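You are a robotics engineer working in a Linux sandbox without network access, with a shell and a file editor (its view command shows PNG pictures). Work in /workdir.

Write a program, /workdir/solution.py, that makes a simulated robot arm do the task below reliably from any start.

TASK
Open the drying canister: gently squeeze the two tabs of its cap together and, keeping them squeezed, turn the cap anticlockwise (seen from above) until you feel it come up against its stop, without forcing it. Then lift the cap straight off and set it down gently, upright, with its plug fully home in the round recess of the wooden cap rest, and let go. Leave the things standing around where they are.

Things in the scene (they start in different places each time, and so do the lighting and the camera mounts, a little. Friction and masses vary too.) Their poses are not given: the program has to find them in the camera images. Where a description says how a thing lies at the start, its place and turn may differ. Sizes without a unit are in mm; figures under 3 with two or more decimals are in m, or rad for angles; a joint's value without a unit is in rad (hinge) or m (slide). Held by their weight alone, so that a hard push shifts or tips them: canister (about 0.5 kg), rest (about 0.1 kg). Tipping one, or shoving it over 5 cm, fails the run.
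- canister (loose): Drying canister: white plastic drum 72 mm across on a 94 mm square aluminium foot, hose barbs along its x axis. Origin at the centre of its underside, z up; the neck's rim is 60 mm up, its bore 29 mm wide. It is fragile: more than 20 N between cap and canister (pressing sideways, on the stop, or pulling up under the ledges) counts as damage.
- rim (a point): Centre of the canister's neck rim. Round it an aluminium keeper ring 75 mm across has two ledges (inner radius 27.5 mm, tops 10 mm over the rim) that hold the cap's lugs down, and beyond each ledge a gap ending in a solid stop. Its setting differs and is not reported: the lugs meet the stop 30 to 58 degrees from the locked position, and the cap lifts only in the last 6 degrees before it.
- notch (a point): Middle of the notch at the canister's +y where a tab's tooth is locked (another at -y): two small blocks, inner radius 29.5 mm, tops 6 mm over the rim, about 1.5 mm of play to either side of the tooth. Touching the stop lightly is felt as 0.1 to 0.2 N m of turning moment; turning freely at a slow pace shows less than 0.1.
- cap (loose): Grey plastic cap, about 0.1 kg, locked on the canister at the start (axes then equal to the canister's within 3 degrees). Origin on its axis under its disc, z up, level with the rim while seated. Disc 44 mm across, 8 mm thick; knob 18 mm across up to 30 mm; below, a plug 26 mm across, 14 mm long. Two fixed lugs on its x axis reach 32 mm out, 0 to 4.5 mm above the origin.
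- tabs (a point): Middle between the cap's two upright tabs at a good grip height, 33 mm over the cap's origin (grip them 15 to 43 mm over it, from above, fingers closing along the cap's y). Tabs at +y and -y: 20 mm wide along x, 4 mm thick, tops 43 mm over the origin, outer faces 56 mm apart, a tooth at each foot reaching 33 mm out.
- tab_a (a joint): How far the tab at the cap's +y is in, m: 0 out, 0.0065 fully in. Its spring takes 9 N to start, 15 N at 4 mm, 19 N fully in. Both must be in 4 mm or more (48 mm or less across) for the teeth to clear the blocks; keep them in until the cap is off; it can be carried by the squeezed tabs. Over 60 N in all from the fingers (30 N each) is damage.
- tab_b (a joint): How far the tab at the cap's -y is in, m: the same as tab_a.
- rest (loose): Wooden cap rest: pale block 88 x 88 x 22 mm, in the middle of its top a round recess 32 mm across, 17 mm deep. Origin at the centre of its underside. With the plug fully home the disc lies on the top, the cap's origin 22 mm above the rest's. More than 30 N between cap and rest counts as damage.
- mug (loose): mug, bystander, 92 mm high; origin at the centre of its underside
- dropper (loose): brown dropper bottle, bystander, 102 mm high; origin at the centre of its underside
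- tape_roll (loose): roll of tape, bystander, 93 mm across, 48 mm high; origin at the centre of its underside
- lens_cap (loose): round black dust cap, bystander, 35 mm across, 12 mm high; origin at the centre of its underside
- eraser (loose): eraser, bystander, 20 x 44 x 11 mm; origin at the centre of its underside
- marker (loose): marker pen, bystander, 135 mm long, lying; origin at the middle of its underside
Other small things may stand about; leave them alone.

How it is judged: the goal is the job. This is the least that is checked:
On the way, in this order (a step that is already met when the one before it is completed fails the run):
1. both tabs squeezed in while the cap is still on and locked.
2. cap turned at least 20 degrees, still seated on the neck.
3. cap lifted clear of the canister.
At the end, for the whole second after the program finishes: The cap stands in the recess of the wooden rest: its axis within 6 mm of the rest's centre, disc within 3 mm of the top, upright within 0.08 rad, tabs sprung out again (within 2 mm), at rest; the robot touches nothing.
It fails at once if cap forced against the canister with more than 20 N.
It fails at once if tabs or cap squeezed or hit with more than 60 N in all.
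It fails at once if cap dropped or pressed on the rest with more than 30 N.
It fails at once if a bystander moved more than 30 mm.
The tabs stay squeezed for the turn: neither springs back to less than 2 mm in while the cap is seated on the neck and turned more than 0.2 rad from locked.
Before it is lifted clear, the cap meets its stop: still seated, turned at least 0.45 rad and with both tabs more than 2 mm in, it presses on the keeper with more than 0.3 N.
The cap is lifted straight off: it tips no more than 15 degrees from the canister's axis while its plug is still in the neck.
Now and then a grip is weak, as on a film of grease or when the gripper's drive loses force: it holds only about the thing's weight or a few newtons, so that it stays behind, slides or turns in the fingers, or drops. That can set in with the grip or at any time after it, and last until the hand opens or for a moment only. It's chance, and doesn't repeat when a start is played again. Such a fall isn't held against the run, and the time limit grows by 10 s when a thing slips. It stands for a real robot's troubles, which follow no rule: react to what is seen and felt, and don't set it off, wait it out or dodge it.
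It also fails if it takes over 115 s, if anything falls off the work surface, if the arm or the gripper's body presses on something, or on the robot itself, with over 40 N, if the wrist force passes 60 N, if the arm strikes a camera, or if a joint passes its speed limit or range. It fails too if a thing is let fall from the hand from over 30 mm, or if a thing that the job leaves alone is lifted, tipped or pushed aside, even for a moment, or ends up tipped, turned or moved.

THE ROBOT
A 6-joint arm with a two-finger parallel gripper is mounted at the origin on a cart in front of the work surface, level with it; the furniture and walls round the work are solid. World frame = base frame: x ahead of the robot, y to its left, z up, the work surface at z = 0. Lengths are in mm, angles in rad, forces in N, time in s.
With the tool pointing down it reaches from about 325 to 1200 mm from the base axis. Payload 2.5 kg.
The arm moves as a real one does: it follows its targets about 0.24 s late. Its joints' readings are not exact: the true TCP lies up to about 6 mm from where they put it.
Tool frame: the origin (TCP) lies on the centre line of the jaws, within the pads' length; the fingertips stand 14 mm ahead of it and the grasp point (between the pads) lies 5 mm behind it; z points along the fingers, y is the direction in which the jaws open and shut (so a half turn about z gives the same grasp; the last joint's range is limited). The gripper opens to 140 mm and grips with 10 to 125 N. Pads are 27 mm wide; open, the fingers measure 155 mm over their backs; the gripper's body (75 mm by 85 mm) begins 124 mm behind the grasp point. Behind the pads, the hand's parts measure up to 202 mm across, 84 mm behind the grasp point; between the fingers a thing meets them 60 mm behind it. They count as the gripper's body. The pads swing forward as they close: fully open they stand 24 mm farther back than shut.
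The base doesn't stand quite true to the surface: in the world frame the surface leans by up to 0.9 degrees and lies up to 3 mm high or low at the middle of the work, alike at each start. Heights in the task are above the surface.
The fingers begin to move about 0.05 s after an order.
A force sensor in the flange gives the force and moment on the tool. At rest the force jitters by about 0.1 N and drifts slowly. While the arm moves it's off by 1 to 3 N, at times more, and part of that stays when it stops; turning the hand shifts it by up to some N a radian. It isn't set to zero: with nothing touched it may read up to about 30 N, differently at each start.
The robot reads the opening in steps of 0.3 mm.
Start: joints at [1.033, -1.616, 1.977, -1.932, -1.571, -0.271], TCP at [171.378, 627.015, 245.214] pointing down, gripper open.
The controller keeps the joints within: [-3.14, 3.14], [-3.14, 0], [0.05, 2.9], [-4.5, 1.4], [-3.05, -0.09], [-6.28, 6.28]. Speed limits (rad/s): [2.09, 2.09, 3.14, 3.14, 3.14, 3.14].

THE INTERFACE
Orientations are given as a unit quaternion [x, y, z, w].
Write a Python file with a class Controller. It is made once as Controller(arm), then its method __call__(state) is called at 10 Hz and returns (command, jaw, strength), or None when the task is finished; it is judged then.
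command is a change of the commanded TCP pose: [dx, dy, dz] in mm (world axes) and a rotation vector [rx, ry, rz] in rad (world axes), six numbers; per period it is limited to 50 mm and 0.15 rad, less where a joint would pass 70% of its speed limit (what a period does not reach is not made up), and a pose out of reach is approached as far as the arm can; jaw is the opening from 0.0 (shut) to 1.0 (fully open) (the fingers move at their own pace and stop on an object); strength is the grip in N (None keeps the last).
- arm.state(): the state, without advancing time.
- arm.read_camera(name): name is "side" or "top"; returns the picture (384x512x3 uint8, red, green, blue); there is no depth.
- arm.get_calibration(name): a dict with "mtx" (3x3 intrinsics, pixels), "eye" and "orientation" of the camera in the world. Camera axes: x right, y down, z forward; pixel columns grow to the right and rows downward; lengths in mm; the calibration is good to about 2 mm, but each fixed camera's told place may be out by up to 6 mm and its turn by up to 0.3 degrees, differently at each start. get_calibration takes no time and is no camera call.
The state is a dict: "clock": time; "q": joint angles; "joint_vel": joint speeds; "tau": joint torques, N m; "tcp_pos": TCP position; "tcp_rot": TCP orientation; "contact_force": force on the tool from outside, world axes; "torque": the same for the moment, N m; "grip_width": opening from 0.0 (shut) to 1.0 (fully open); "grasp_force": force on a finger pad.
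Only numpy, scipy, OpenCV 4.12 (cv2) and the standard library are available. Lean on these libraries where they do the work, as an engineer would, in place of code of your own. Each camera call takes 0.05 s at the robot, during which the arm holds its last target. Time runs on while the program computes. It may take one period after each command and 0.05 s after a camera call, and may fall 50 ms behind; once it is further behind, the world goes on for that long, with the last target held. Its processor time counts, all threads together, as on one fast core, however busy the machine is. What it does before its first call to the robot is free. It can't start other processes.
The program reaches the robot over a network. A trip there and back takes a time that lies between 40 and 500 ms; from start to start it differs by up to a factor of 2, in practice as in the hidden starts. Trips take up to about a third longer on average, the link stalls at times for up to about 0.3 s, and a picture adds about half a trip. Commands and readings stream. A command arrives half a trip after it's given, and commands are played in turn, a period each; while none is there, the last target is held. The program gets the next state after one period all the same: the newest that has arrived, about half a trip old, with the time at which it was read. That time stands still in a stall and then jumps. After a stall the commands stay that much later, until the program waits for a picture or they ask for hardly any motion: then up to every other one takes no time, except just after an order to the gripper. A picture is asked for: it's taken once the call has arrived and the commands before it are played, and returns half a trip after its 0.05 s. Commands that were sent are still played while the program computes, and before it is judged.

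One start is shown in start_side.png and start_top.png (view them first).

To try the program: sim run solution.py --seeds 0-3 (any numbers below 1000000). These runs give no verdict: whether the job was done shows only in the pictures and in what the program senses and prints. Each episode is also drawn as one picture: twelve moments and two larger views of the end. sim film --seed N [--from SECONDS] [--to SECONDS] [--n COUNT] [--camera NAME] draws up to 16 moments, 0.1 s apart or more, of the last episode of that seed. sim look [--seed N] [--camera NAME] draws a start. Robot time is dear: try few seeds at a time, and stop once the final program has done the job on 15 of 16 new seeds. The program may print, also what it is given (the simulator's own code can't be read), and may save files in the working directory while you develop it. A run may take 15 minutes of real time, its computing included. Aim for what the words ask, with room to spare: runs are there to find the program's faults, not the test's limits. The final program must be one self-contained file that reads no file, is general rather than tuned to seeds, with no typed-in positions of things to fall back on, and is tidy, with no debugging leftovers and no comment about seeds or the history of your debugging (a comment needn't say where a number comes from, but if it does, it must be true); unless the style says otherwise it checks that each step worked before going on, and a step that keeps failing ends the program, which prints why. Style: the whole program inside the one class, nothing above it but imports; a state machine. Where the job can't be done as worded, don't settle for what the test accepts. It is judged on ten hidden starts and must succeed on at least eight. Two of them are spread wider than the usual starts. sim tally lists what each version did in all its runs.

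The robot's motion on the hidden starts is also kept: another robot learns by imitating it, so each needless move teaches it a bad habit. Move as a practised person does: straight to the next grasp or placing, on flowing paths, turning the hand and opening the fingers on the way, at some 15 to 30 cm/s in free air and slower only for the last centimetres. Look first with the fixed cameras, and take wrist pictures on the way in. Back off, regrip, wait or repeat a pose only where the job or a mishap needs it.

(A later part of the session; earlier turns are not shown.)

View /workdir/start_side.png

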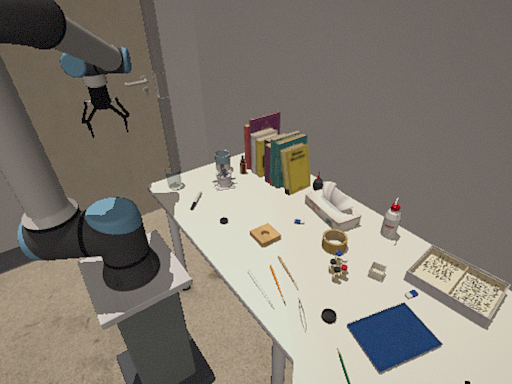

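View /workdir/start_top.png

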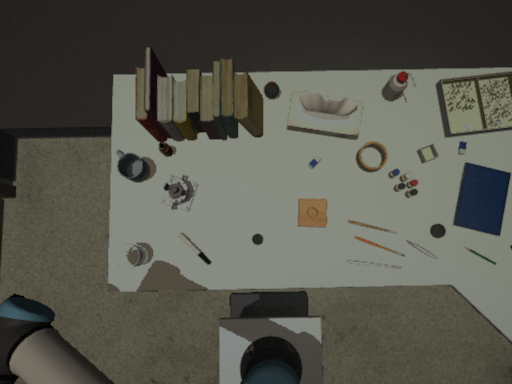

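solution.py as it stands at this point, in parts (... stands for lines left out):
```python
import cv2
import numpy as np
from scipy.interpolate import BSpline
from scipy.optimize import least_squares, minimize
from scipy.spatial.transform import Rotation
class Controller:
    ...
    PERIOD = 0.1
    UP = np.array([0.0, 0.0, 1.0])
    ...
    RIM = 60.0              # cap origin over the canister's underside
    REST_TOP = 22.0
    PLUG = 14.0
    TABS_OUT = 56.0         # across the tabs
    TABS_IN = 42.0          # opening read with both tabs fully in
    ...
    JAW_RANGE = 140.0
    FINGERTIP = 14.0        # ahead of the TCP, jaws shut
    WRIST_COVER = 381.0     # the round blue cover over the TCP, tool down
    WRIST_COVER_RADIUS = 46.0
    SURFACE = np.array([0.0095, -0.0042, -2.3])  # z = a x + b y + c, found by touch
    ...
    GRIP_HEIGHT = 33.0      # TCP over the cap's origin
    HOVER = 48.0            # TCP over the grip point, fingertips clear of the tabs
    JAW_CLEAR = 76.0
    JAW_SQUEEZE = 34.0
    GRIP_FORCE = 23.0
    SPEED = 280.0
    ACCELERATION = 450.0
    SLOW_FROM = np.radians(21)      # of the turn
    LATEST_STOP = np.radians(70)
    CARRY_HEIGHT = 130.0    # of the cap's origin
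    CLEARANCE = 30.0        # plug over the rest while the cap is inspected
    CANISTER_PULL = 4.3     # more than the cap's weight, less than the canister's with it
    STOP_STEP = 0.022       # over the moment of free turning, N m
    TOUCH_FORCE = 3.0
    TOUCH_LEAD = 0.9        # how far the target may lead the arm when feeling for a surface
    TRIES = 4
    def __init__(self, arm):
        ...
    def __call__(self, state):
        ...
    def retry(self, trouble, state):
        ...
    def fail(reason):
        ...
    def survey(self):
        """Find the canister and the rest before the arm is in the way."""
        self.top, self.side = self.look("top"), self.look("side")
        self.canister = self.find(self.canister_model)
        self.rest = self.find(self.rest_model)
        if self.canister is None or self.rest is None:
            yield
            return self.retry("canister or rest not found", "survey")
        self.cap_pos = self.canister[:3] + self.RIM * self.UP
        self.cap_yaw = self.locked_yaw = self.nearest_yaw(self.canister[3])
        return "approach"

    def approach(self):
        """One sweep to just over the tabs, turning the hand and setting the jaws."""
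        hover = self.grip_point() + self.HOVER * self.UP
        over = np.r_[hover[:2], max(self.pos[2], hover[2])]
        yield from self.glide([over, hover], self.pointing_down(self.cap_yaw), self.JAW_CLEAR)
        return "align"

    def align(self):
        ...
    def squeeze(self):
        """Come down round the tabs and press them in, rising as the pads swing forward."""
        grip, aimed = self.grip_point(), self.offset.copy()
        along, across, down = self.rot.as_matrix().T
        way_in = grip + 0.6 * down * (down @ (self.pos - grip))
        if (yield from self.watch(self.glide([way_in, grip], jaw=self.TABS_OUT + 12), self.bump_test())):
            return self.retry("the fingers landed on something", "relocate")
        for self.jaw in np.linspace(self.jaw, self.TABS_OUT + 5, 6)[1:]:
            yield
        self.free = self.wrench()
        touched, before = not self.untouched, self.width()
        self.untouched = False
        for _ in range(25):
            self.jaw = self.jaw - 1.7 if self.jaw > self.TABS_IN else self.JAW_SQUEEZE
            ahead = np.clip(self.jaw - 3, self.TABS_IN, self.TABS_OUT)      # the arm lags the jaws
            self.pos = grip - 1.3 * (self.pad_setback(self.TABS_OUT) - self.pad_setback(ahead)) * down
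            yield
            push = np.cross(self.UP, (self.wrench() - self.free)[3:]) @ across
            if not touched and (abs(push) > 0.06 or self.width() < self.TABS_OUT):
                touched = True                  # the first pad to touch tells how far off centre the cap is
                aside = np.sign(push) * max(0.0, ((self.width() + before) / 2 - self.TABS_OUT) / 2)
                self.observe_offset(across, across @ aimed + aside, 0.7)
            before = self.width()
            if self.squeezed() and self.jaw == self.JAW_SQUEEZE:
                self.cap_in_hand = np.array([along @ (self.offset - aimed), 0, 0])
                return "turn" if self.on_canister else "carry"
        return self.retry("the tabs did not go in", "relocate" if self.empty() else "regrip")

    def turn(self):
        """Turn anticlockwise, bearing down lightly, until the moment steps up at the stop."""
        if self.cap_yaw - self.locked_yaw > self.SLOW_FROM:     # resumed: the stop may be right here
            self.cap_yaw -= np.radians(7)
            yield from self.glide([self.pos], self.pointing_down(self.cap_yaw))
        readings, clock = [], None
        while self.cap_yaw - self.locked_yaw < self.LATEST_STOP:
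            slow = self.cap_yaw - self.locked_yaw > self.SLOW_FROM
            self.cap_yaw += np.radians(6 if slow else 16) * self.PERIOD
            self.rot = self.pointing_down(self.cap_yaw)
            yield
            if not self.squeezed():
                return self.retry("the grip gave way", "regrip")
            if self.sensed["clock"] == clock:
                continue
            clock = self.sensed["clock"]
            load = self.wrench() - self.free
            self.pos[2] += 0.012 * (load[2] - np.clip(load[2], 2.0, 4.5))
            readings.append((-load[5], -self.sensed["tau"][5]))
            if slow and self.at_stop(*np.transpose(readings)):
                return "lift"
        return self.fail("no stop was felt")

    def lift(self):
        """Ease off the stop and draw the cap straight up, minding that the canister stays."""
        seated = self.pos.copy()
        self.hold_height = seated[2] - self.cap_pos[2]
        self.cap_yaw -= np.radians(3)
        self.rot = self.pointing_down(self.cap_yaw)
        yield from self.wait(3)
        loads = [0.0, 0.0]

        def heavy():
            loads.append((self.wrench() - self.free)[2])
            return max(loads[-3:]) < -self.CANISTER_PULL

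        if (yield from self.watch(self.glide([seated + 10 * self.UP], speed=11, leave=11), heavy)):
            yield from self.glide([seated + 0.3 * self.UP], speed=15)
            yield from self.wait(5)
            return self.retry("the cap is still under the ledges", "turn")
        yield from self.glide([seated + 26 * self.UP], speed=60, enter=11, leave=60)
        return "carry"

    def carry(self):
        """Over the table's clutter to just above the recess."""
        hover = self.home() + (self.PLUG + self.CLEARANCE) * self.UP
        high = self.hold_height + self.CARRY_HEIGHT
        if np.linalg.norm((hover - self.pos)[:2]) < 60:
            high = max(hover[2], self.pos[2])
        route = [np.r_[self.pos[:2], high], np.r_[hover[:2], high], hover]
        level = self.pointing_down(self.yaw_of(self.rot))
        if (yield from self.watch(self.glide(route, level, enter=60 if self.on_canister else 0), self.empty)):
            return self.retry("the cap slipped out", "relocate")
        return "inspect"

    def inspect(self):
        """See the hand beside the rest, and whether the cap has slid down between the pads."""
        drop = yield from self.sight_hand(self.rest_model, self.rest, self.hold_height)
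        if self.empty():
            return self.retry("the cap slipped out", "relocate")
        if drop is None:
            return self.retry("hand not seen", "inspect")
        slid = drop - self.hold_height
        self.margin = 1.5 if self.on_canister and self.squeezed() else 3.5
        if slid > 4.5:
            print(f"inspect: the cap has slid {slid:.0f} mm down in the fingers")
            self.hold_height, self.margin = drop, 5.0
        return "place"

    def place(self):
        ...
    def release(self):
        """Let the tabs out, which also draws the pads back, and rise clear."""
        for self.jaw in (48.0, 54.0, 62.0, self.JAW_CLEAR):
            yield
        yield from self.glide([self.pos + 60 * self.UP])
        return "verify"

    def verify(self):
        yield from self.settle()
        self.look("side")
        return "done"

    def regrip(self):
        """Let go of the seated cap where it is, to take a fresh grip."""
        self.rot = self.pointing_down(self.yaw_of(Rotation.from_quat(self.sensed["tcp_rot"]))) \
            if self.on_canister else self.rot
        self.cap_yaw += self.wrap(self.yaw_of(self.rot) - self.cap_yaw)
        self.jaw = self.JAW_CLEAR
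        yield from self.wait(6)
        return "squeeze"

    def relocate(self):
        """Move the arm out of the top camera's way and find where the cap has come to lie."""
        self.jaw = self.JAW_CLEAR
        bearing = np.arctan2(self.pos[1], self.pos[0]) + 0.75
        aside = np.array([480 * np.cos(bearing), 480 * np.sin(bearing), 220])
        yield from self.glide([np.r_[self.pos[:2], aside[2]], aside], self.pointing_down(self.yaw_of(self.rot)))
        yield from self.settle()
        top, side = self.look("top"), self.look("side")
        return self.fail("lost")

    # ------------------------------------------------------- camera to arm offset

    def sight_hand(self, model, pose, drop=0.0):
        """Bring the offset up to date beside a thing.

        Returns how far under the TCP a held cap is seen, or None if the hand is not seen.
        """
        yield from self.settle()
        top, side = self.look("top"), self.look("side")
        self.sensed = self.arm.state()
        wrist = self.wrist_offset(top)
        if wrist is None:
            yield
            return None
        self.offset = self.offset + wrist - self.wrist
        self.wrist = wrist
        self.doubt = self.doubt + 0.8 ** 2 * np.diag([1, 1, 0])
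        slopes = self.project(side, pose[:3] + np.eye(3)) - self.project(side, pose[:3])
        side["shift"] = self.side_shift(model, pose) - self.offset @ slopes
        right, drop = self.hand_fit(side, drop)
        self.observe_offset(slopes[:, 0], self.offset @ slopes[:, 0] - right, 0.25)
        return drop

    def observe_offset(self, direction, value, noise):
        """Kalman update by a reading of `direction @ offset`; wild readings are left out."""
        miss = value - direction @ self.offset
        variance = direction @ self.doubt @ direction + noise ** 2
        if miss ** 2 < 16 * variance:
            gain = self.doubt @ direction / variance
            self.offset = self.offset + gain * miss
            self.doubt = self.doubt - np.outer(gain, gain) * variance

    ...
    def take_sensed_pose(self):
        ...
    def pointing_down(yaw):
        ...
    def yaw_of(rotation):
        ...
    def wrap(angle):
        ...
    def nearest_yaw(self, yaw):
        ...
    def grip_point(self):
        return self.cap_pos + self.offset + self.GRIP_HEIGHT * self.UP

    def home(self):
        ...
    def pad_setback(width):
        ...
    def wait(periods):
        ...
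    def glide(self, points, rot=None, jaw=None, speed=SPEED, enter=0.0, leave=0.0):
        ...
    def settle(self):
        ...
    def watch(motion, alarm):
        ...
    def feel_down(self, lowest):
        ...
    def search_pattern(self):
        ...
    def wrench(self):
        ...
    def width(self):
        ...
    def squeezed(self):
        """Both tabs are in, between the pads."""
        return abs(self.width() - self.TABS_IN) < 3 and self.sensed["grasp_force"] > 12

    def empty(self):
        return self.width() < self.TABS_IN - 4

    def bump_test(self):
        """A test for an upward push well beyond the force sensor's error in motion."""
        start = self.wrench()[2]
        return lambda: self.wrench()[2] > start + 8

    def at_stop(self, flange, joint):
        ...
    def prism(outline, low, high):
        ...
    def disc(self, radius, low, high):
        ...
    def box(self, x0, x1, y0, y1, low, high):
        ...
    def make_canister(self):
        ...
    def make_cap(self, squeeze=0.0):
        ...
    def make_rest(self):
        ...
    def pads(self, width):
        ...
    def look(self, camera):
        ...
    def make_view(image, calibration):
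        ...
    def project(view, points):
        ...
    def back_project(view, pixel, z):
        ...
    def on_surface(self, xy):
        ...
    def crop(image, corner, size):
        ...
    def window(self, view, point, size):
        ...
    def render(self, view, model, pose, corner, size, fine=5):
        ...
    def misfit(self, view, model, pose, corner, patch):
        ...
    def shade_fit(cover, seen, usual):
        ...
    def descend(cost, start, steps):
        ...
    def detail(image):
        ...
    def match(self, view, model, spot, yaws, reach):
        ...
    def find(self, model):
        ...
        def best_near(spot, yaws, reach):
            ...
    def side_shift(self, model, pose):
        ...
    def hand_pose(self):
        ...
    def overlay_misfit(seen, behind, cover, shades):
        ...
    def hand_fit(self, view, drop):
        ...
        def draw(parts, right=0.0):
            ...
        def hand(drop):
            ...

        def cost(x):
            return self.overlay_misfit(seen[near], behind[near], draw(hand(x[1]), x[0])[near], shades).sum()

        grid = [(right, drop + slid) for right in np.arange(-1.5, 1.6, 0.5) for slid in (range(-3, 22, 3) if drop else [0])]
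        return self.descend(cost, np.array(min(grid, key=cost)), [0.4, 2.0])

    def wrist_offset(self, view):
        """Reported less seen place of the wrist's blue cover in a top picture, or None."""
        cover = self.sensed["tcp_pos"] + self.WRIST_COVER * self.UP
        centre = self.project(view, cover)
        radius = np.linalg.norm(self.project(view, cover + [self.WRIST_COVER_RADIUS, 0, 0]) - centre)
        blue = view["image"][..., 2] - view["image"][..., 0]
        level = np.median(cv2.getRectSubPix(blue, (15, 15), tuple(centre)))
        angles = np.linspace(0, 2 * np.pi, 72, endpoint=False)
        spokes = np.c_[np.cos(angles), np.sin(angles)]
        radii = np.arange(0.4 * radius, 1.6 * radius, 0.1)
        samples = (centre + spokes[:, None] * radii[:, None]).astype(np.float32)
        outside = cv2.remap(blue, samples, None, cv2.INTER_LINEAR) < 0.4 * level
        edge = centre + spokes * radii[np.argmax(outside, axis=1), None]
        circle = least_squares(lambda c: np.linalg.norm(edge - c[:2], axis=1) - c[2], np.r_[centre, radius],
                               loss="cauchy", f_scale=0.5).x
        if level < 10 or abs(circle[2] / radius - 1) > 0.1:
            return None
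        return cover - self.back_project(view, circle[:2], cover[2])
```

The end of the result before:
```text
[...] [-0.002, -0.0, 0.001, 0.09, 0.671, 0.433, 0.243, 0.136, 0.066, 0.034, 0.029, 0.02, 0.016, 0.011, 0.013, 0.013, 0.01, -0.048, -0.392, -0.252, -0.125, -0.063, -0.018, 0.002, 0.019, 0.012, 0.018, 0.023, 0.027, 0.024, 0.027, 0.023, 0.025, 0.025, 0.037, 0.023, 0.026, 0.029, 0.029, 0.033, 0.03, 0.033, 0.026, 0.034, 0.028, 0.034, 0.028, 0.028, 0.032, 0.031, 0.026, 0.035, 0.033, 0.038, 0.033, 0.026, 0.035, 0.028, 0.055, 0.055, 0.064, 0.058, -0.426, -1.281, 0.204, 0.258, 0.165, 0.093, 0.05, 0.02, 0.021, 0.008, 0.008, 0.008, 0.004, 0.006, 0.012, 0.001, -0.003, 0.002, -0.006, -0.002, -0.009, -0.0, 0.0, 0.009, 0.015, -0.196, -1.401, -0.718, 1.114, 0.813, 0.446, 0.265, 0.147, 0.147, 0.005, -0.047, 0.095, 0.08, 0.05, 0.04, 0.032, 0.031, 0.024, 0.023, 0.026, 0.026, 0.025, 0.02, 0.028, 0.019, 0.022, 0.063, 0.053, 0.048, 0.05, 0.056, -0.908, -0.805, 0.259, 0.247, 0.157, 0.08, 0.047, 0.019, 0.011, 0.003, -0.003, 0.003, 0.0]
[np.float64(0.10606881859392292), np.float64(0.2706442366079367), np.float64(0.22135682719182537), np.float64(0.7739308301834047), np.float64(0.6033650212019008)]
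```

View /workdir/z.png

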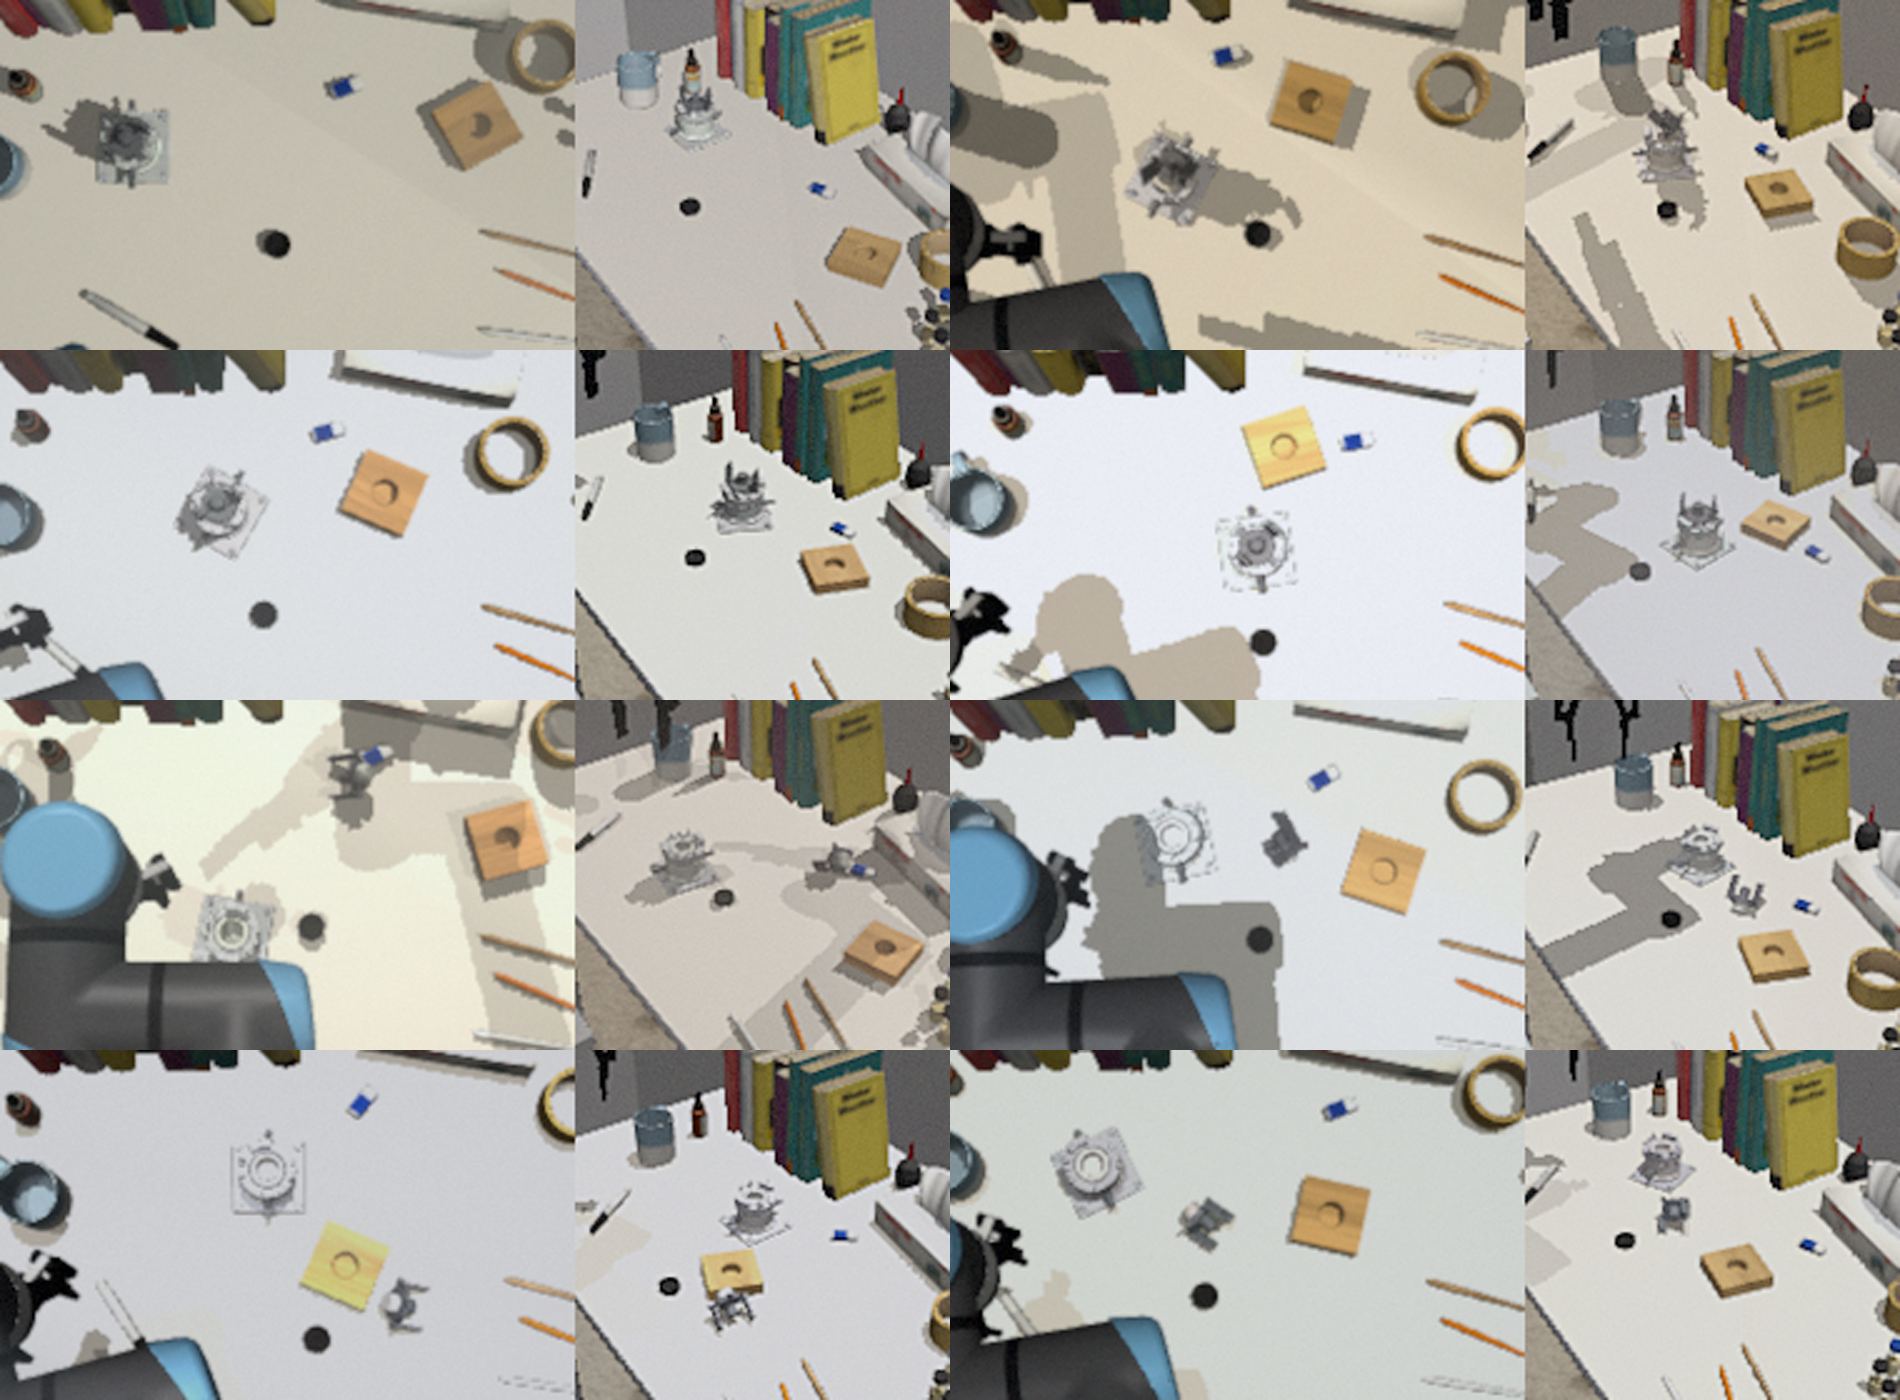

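```bash
cd /workdir; python3 - <<'E'
import pickle,glob,numpy as np
np.set_printoptions(suppress=True,precision=2,linewidth=220)
for f in sorted(glob.glob('data/e_*'))[-28:]:
    L=pickle.load(open(f,'rb'))['log'];b=[l for l in L if l['tag']=='squeeze' and l['jaw']>60.5][-1:];T=[l for l in L if l['tag']=='lift'];U=[l for l in L if l['tag']=='turn']
    if T: print((T[13]['torque']-b[0]['torque']),(U[-4]['torque']-T[13]['torque'])[:2],round(T[13]['contact_force'][2]-b[0]['contact_force'][2],1),end=' || ' if hash(f)%1 else '\n')
E
python3 - <<'E'
s=open('solution.py').read()
def rep(a,b):
    global s
    assert s.count(a)==1,(a,s.count(a)); s=s.replace(a,b)
rep('''        self.cap_yaw = self.locked_yaw = self.nearest_yaw(self.canister[3])
''','''        self.cap_yaw = self.locked_yaw = self.nearest_yaw(self.canister[3])
        self.grasp = self.pointing_down(self.cap_yaw)
''')
rep('''        hover = self.grip_point() + self.HOVER * self.UP
        over = np.r_[hover[:2], max(self.pos[2], hover[2])]
        yield from self.glide([over, hover], self.pointing_down(self.cap_yaw), self.JAW_CLEAR)
        return "align"
''','''        hover = self.grip_point() - self.grasp.apply([0, 0, self.HOVER])
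        over = np.r_[hover[:2], max(self.pos[2], hover[2])]
        yield from self.glide([over, hover], self.grasp, self.JAW_CLEAR)
        if self.untouched:
            return "align"
        yield from self.settle()
        return "squeeze"
''')
rep("return self.cap_pos + self.offset + self.GRIP_HEIGHT * self.UP","return self.cap_pos + self.offset - self.grasp.apply([0, 0, self.GRIP_HEIGHT])")
rep('return "turn" if self.on_canister else "carry"','return "turn" if self.on_canister else "lift"')
rep('''            self.pos[2] += 0.012 * (load[2] - np.clip(load[2], 2.0, 4.5))
''','''            self.pos = self.pos + self.give_way(load)
''')
rep('''    def bump_test(self):''','''    def give_way(self, load):
        """A small move that keeps a light load on the neck and the plug off the bore's wall."""
        sideways = np.cross(self.UP, load[3:]) / self.SENSOR_ARM     # the moments are the finer reading
        excess = max(0.0, 1 - 1.0 / (np.linalg.norm(sideways) + 1e-9))
        return 0.04 * excess * sideways + 0.012 * (load[2] - np.clip(load[2], 2.0, 4.5)) * self.UP

    def bump_test(self):''')
rep("    SURFACE =","    SENSOR_ARM = 0.32       # force sensor to cap, m\n    SURFACE =")
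rep('''        self.hold_height = seated[2] - self.cap_pos[2]
        self.cap_yaw -= np.radians(3)
        self.rot = self.pointing_down(self.cap_yaw)
        yield from self.wait(3)
''','''        self.hold_height = -(seated - self.cap_pos - self.offset) @ self.rot.apply(self.UP)
        if self.on_canister:
            self.cap_yaw -= np.radians(2.5)
            self.rot = self.pointing_down(self.cap_yaw)
            yield from self.wait(3)
''')
rep('''            return self.retry("the cap is still under the ledges", "turn")''','''            return self.retry("the canister came up with the cap", "turn" if self.on_canister else "relocate")''')
rep("enter=60 if self.on_canister else 0","enter=60")
rep("        if slid > 4.5:\n            print(f\"inspect: the cap has slid {slid:.0f} mm down in the fingers\")","        if slid > 4.5 or (slid < -4.5 and not self.on_canister):\n            print(f\"inspect: the cap hangs {slid:.0f} mm lower in the fingers than expected\")")
a=s.index("    def verify(self)");b=s.index("    # ------------------------------------------------------- camera to arm")
s=s[:a]+'''    def verify(self):
        """Check in the side camera that the cap stands in the recess."""
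        yield from self.settle()
        if self.cap_is_home(self.look("side")):
            return "done"
        return self.retry("the cap is not seen in the recess", "relocate")

    def regrip(self):
        """Let go of the cap where it stands, to take a fresh grip."""
        self.rot = self.grasp
        if self.on_canister:
            self.cap_yaw += self.wrap(self.hand_pose()[3] - self.cap_yaw)
            self.rot = self.grasp = self.pointing_down(self.cap_yaw)
        self.jaw = self.JAW_CLEAR
        yield from self.wait(6)
        return "squeeze"

    def relocate(self):
        """Move the arm out of the top camera's way and find where the cap has come to lie."""
        self.jaw = self.JAW_CLEAR
        bearing = np.arctan2(self.pos[1], self.pos[0]) + 0.75
        aside = np.array([480 * np.cos(bearing), 480 * np.sin(bearing), 220])
        yield from self.glide([np.r_[self.pos[:2], aside[2]], aside], self.pointing_down(self.yaw_of(self.rot)))
        yield from self.settle()
        found = self.find_cap(self.look("top"), self.look("side"))
        if found is None:
            return self.fail("the cap cannot be found")
        self.cap_pos, attitude = found
        tilt = np.arccos(attitude.apply(self.UP)[2])
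        if tilt > np.radians(55):
            return self.fail("the cap lies on its side, where its tabs cannot be taken from above")

        def seated_on(pose, height):
            miss = self.cap_pos - pose[:3] - height * self.UP
            return tilt < np.radians(12) and np.linalg.norm(miss[:2]) < 7 and miss[2] < 5

        if seated_on(self.rest, self.REST_TOP):
            return "done"
        yaw = self.yaw_of(attitude)
        self.on_canister = seated_on(self.canister, self.RIM)
        if self.on_canister:
            self.cap_pos[2] = self.canister[2] + self.RIM
            self.cap_yaw += self.wrap(2 * (yaw - self.cap_yaw)) / 2
        else:
            self.cap_yaw = self.nearest_yaw(yaw)
        self.grasp = self.pointing_down(self.cap_yaw)
        if tilt > np.radians(12):
            self.grasp = attitude * self.pointing_down(np.pi * np.round((self.cap_yaw - yaw) / np.pi))
        return "approach"

'''+s[b:]
rep('''    def wrist_offset(''','''    def scene(self, support, position=None, attitude=None):
        """A model, in world coordinates, of the canister's body, the rest or neither, and the cap."""
        cap = self.make_cap()
        parts, shades, top = [], cap["shades"], -np.inf
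        if support is not None:
            model, pose, height = support
            turn = Rotation.from_rotvec(pose[3] * self.UP)
            parts = [(layer, turn.apply(corners) + pose[:3], side + 2, face + 2)
                     for layer, corners, side, face in model["parts"] if layer < 3]
            shades, top = np.vstack([shades, model["shades"][1:]]), pose[2] + height
        if position is not None:
            sunk = position[2] < top + self.PLUG / 2        # then the plug, layer 0, is hidden
            parts += [(layer + 3, attitude.apply(corners) + position, side, face)
                      for layer, corners, side, face in cap["parts"] if layer or not sunk]
        return {"parts": parts, "shades": shades}

    def scene_cost(self, views, spot, support):
        """The function that gives the misfit of a cap's pose near a spot, summed over views."""
        windows = [(view, *self.window(view, spot, 36)) for view in views]

        def cost(position=None, attitude=None):
            model = self.scene(support, position, attitude)
            return sum(self.misfit(view, model, np.zeros(4), corner, patch) for view, corner, patch in windows)

        return cost

    def cap_is_home(self, side):
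        """Whether a side picture shows the cap down on the rest, rather than higher or not at all."""
        side["shift"] = self.side_shift(self.rest_model, self.rest)
        home = self.rest[:3] + self.REST_TOP * self.UP
        cost = self.scene_cost([side], home + 10 * self.UP, (self.rest_model, self.rest, self.REST_TOP))
        attitude = Rotation.from_rotvec(self.cap_yaw * self.UP)
        rise = min(range(-2, 20, 2), key=lambda rise: cost(home + rise * self.UP, attitude))
        self.dbg = (rise, cost(), cost(home, attitude))
        return rise < 7 and cost(home + rise * self.UP, attitude) < cost()

    def find_cap(self, top, side):
        """Position and attitude of the loose cap, sought on the canister and where the picture has darkened."""
        supports = [(self.canister_model, self.canister, self.RIM), (self.rest_model, self.rest, self.REST_TOP)]
        darkened = np.log((self.top["image"].mean(2) + 5) / (top["image"].mean(2) + 5))
        blobs = cv2.GaussianBlur(darkened, (0, 0), 4) - cv2.morphologyEx(
            cv2.GaussianBlur(darkened, (0, 0), 2), cv2.MORPH_OPEN, np.ones((21, 21)))
        rows, columns = np.nonzero((blobs == cv2.dilate(blobs, np.ones((25, 25)))) & (blobs > 0.12))
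        pixels = [np.array([u, v], float) for _, u, v in sorted(zip(-blobs[rows, columns], columns, rows))]
        middle = (self.canister[:2] + self.rest[:2]) / 2
        reach = np.linalg.norm(self.canister[:2] - middle) + 120
        pixels = [p for p in pixels if np.linalg.norm(self.back_project(top, p, 30)[:2] - middle) < reach][:3]
        pixels.append(self.project(top, self.canister[:3] + (self.RIM + 10) * self.UP))
        leans = [[0, 0]] + [[lean * x, lean * y] for lean in (0.65, 2.0) for x, y in ((1, 0), (-1, 0), (0, 1), (0, -1))]
        fits = []
        for pixel in pixels:
            near = [s for s in supports
                    if np.linalg.norm(self.back_project(top, pixel, s[1][2] + s[2])[:2] - s[1][:2]) < 50]
            support = near[0] if near else None
            model, pose, height = support or supports[1]
            side["shift"] = self.side_shift(model, pose)
            floor = pose[2] + (height if near else self.PLUG)
            cost = self.scene_cost([top, side], self.back_project(top, pixel, floor + 10), support)

            def unpack(x):
                attitude = Rotation.from_rotvec(x[3] * self.UP) * Rotation.from_rotvec([x[4], x[5], 0])
                return x[:3] - attitude.apply(10 * self.UP), attitude

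            starts = [np.r_[self.back_project(top, pixel, floor + rise), yaw, lean] for rise in (10, 22)
                      for yaw in np.arange(0, np.pi, np.pi / 8) for lean in leans]
            starts.sort(key=lambda x: cost(*unpack(x)))
            for start in starts[:2]:
                x = self.descend(lambda x: cost(*unpack(x)), start, [5, 5, 5, 0.2, 0.2, 0.2])
                fits.append((cost() - cost(*unpack(x)), *unpack(x), cost()))
        self.dbg = fits
        gain, position, attitude, _ = max(fits, key=lambda fit: fit[0])
        return (position, attitude) if gain > 0.05 else None

    def wrist_offset(''')
open('solution.py','w').write(s)
E
cat > q7.py <<'E'
import pickle,glob,numpy as np,cv2,time,sys
from solution import Controller
np.set_printoptions(suppress=True,precision=1)
V=lambda p:dict(p['view'],image=p['view']['image'].astype(np.float32),shift=np.zeros(2));out=[]
for f in sorted(glob.glob('drops/e_*')):
    d=pickle.load(open(f,'rb'));c=Controller(None);c.top,c.side=V(d['pics'][0]),V(d['pics'][1]);c.canister,c.rest=d['canister'],d['rest']
    P=[p for p in d['pics'] if p['tag']=='relocate'][:2];t=time.time();vs=[V(p) for p in P];r=c.find_cap(*vs);print(f,d['canister'][:3],d['rest'][:3],round(np.degrees(d['cap_yaw'])%180),round(time.time()-t,1))
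    for g,p,a,c0 in getattr(c,'dbg',[]):print('    %.2f of %.2f'%(g,c0),p,'tilt %.0f yaw %.0f'%(np.degrees(np.arccos(a.apply([0,0,1])[2])),np.degrees(c.yaw_of(a))%180))
    if r is None: continue
    row=[];vs[1]['shift']=c.side_shift(c.rest_model,c.rest)
    for v in vs:
        co,pa=c.window(v,r[0],36);m=c.scene(None,*r);row+=[pa,c.render(v,m,np.zeros(4),co,36)@m['shades']]
    out.append(np.hstack(row))
if len(out)%2: out.append(out[0]*0)
cv2.imwrite('z.png',cv2.resize(np.clip(np.hstack([np.vstack(out[::2]),np.vstack(out[1::2])])[...,::-1]*200,0,255).astype(np.uint8),None,fx=6,fy=6,interpolation=cv2.INTER_CUBIC))
for f in sorted(glob.glob('data/e_*')) if len(sys.argv)>1 else []:
    d=pickle.load(open(f,'rb'));P=[p for p in d['pics'] if p['tag']=='verify']
    if not P or 'cap_yaw' not in d:continue
    c=Controller(None);c.side=V(d['pics'][1]);c.rest=d['rest'];c.cap_yaw=d['cap_yaw'];print(f,c.cap_is_home(V(P[0])),np.array(c.dbg)*[1,10,10])
E
OMP_NUM_THREADS=1 python3 q7.py v
```

View /workdir/z.png

```text
[ 0.22  0.23 -0.03] [-0.31  0.33] -2.0
[-0.04  0.06 -0.07] [-0.13  0.46] -1.2
[0.17 0.03 0.49] [-0.27  0.49] -1.3
[ 0.5  -0.13 -0.02] [-0.15  0.5 ] -2.1
[ 0.07 -0.05  0.08] [-0.21  0.39] -1.4
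[ 0.04 -0.04  0.06] [-0.12  0.5 ] -3.0
[-0.1  -0.01  0.04] [-0.2   0.39] -1.8
[ 0.03 -0.03  0.06] [-0.13  0.49] -2.6
[-0.15 -0.22 -0.07] [0.1  0.48] -1.1
[-0.    0.01  0.08] [-0.23  0.47] -1.6
[-0.12 -0.14 -0.31] [0.   0.55] -1.3
[0.16 0.07 0.02] [-0.24  0.32] -1.3
[ 0.05 -0.05  0.06] [-0.24  0.42] -1.3
[0.06 0.07 0.14] [-0.78  0.53] -1.8
[-0.41 -0.39  0.58] [-0.22  0.54] -0.9
[-0.18 -0.13  0.1 ] [-0.12  0.36] -0.8
[-0.05  0.07  0.03] [-0.13  0.45] 0.4
[-0.16  0.05  0.04] [-0.2   0.49] -1.5
[-0.05 -0.    0.26] [-0.21  0.55] -1.5
[ 0.07  0.   -0.13] [-0.21  0.34] -1.4
[ 0.3   0.   -0.03] [-0.47  0.45] -1.0
[-0.   -0.03 -0.37] [-0.22  0.5 ] -0.3
[-0.24 -0.57  0.33] [-0.22  0.42] -2.3
[-0.01 -0.02 -0.1 ] [-0.15  0.41] -1.8
[ 0.14  0.23 -0.04] [-0.25  0.46] -1.4
[-0.12 -0.05 -0.04] [-0.35  0.49] -2.0
[ 0.17 -0.25  0.03] [-0.34  0.51] -5.5
drops/e_1799224173464.pkl [566.  195.4   2.2] [ 585.6 -256.7    4.3] 35 3.4
    0.85 of 2.89 [583.3 247.4  21.9] tilt 57 yaw 178
    0.72 of 2.89 [589.4 248.7  37.8] tilt 157 yaw 158
    0.20 of 1.63 [557.8 213.6 103.3] tilt 68 yaw 42
    0.05 of 1.63 [555.9 188.4  69.2] tilt 45 yaw 77
    0.41 of 2.08 [590.6 243.5  32.6] tilt 32 yaw 168
    0.50 of 2.08 [581.9 217.6 103.5] tilt 79 yaw 9
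drops/e_1799224176111.pkl [513.6  76.1   2.3] [ 621.  -104.8    4. ] 3 3.5
    0.54 of 1.95 [523.1  69.2  80.4] tilt 41 yaw 12
    0.18 of 1.95 [518.   74.2  65.3] tilt 54 yaw 8
    0.89 of 2.55 [474.7 -30.9  70.6] tilt 163 yaw 108
    0.91 of 2.55 [484.  -29.8  60.1] tilt 160 yaw 97
    0.55 of 2.26 [521.9  68.   81.7] tilt 41 yaw 11
    0.55 of 2.26 [521.8  68.1  82.6] tilt 41 yaw 11
drops/e_1799224177746.pkl [565.7  93.3   2.7] [ 596.7 -119.3    3.9] 27 3.7
    0.29 of 1.53 [566.5  96.6  63.1] tilt 1 yaw 27
    -0.01 of 1.53 [578.5 129.  106.6] tilt 110 yaw 42
    0.06 of 1.31 [545.2  65.7  71.9] tilt 44 yaw 62
    0.05 of 1.31 [548.3  61.9  77.6] tilt 118 yaw 56
    0.29 of 1.61 [567.6  96.6  60.7] tilt 3 yaw 30
    0.29 of 1.61 [566.2  97.   62.9] tilt 2 yaw 29
drops/e_1799224184002.pkl [509.8  -9.6   2.6] [650.1 -44.8   4.1] 50 3.2
    0.37 of 0.98 [510.4  -8.8  64.3] tilt 4 yaw 48
    0.37 of 0.98 [510.2  -8.5  64.5] tilt 3 yaw 48
    0.84 of 2.29 [379.8  46.4   2. ] tilt 114 yaw 160
    0.80 of 2.29 [378.5  17.7  17.6] tilt 123 yaw 0
    0.38 of 0.98 [510.6  -9.1  64.1] tilt 3 yaw 48
    0.38 of 0.98 [510.7  -9.   63.8] tilt 3 yaw 48
drops/e_1799224214478.pkl [433.   68.    1.5] [ 567.7 -287.1    4.3] 28 3.0
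    0.95 of 2.92 [649.5 -77.6  11.1] tilt 70 yaw 40
    0.88 of 2.92 [636.  -83.1  10.2] tilt 21 yaw 127
    0.21 of 3.62 [244.2 -12.7  32. ] tilt 138 yaw 116
    0.18 of 3.62 [245.4 -12.4   3. ] tilt 40 yaw 113
    0.27 of 2.08 [355.8 151.1  31.8] tilt 30 yaw 0
    0.27 of 2.08 [356.2 173.   35.8] tilt 40 yaw 1
    0.05 of 1.42 [437.3  70.1  51.9] tilt 23 yaw 78
    0.04 of 1.42 [440.7  63.6  50.1] tilt 29 yaw 77
drops/e_1799224220346.pkl [570.7  93.3   2.8] [ 530.8 -177.6    3.5] 66 3.3
    0.80 of 1.56 [565.8 -50.8  12.7] tilt 26 yaw 85
    0.74 of 1.56 [563.8 -50.6  22.6] tilt 138 yaw 92
    1.05 of 3.37 [560.6 131.9   8.4] tilt 61 yaw 20
    1.01 of 3.37 [572.5 137.6   7.3] tilt 121 yaw 23
    0.53 of 2.45 [343.5  52.   27.2] tilt 135 yaw 94
    0.52 of 2.45 [341.9  51.2  41.9] tilt 171 yaw 101
    0.04 of 2.14 [562.9  81.8  82.1] tilt 134 yaw 74
    0.03 of 2.14 [566.4  96.8  65.5] tilt 33 yaw 85
drops/e_1799224222865.pkl [573.8  58.5   2.9] [457.3 -40.2   2.2] 54 3.3
    0.52 of 2.09 [ 389.9 -106.7   42.7] tilt 107 yaw 60
    0.51 of 2.09 [ 388.9 -107.5   39.5] tilt 107 yaw 62
    0.03 of 1.06 [557.7  48.6  61.6] tilt 53 yaw 38
    0.05 of 1.06 [569.9  57.8  65.9] tilt 41 yaw 48
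    0.05 of 1.13 [571.7  61.8  64.8] tilt 48 yaw 50
    0.04 of 1.13 [580.7  53.1  77.3] tilt 129 yaw 177
drops/e_1799224236114.pkl [586.9 182.1   2.5] [ 533.6 -126.9    3.3] 72 2.9
    0.64 of 1.74 [511.7  47.5  33. ] tilt 107 yaw 24
    0.62 of 1.74 [508.5  46.5  38.1] tilt 120 yaw 28
    0.00 of 1.61 [597.9 155.6  64.9] tilt 39 yaw 159
    0.02 of 1.61 [591.5 153.3  68.4] tilt 20 yaw 29
    0.03 of 1.83 [589.7 169.4  66.5] tilt 100 yaw 34
    0.03 of 1.83 [589.  184.7  48.2] tilt 49 yaw 60
data/e_1799223267573.pkl True [-2.   9.3  7.5]
data/e_1799223270688.pkl True [-2.  12.1 11. ]
data/e_1799223273195.pkl True [ 4.  13.6 11.4]
data/e_1799223273679.pkl True [-2.  10.3  8.9]
data/e_1799223309408.pkl True [2.  8.1 7.2]
data/e_1799223313315.pkl True [ 2.  12.2 10.2]
data/e_1799223319183.pkl True [0.  7.5 6.8]
data/e_1799223712303.pkl True [0.  7.9 6.9]
data/e_1799223716293.pkl True [-2.   8.1  6.3]
data/e_1799223719466.pkl True [ 2.  11.3  8.8]
data/e_1799223769065.pkl True [ 2.  13.6 12. ]
data/e_1799223781620.pkl True [0.  9.3 8.9]
data/e_1799223790126.pkl True [ 2.  10.8  8.1]
data/e_1799223820083.pkl True [-2.   9.4  8.8]
data/e_1799223828201.pkl True [ 0.  12.2 11.3]
data/e_1799223847313.pkl True [ 4.  15.5 13. ]
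data/e_1799223857648.pkl True [-2.   9.6  9.3]
```

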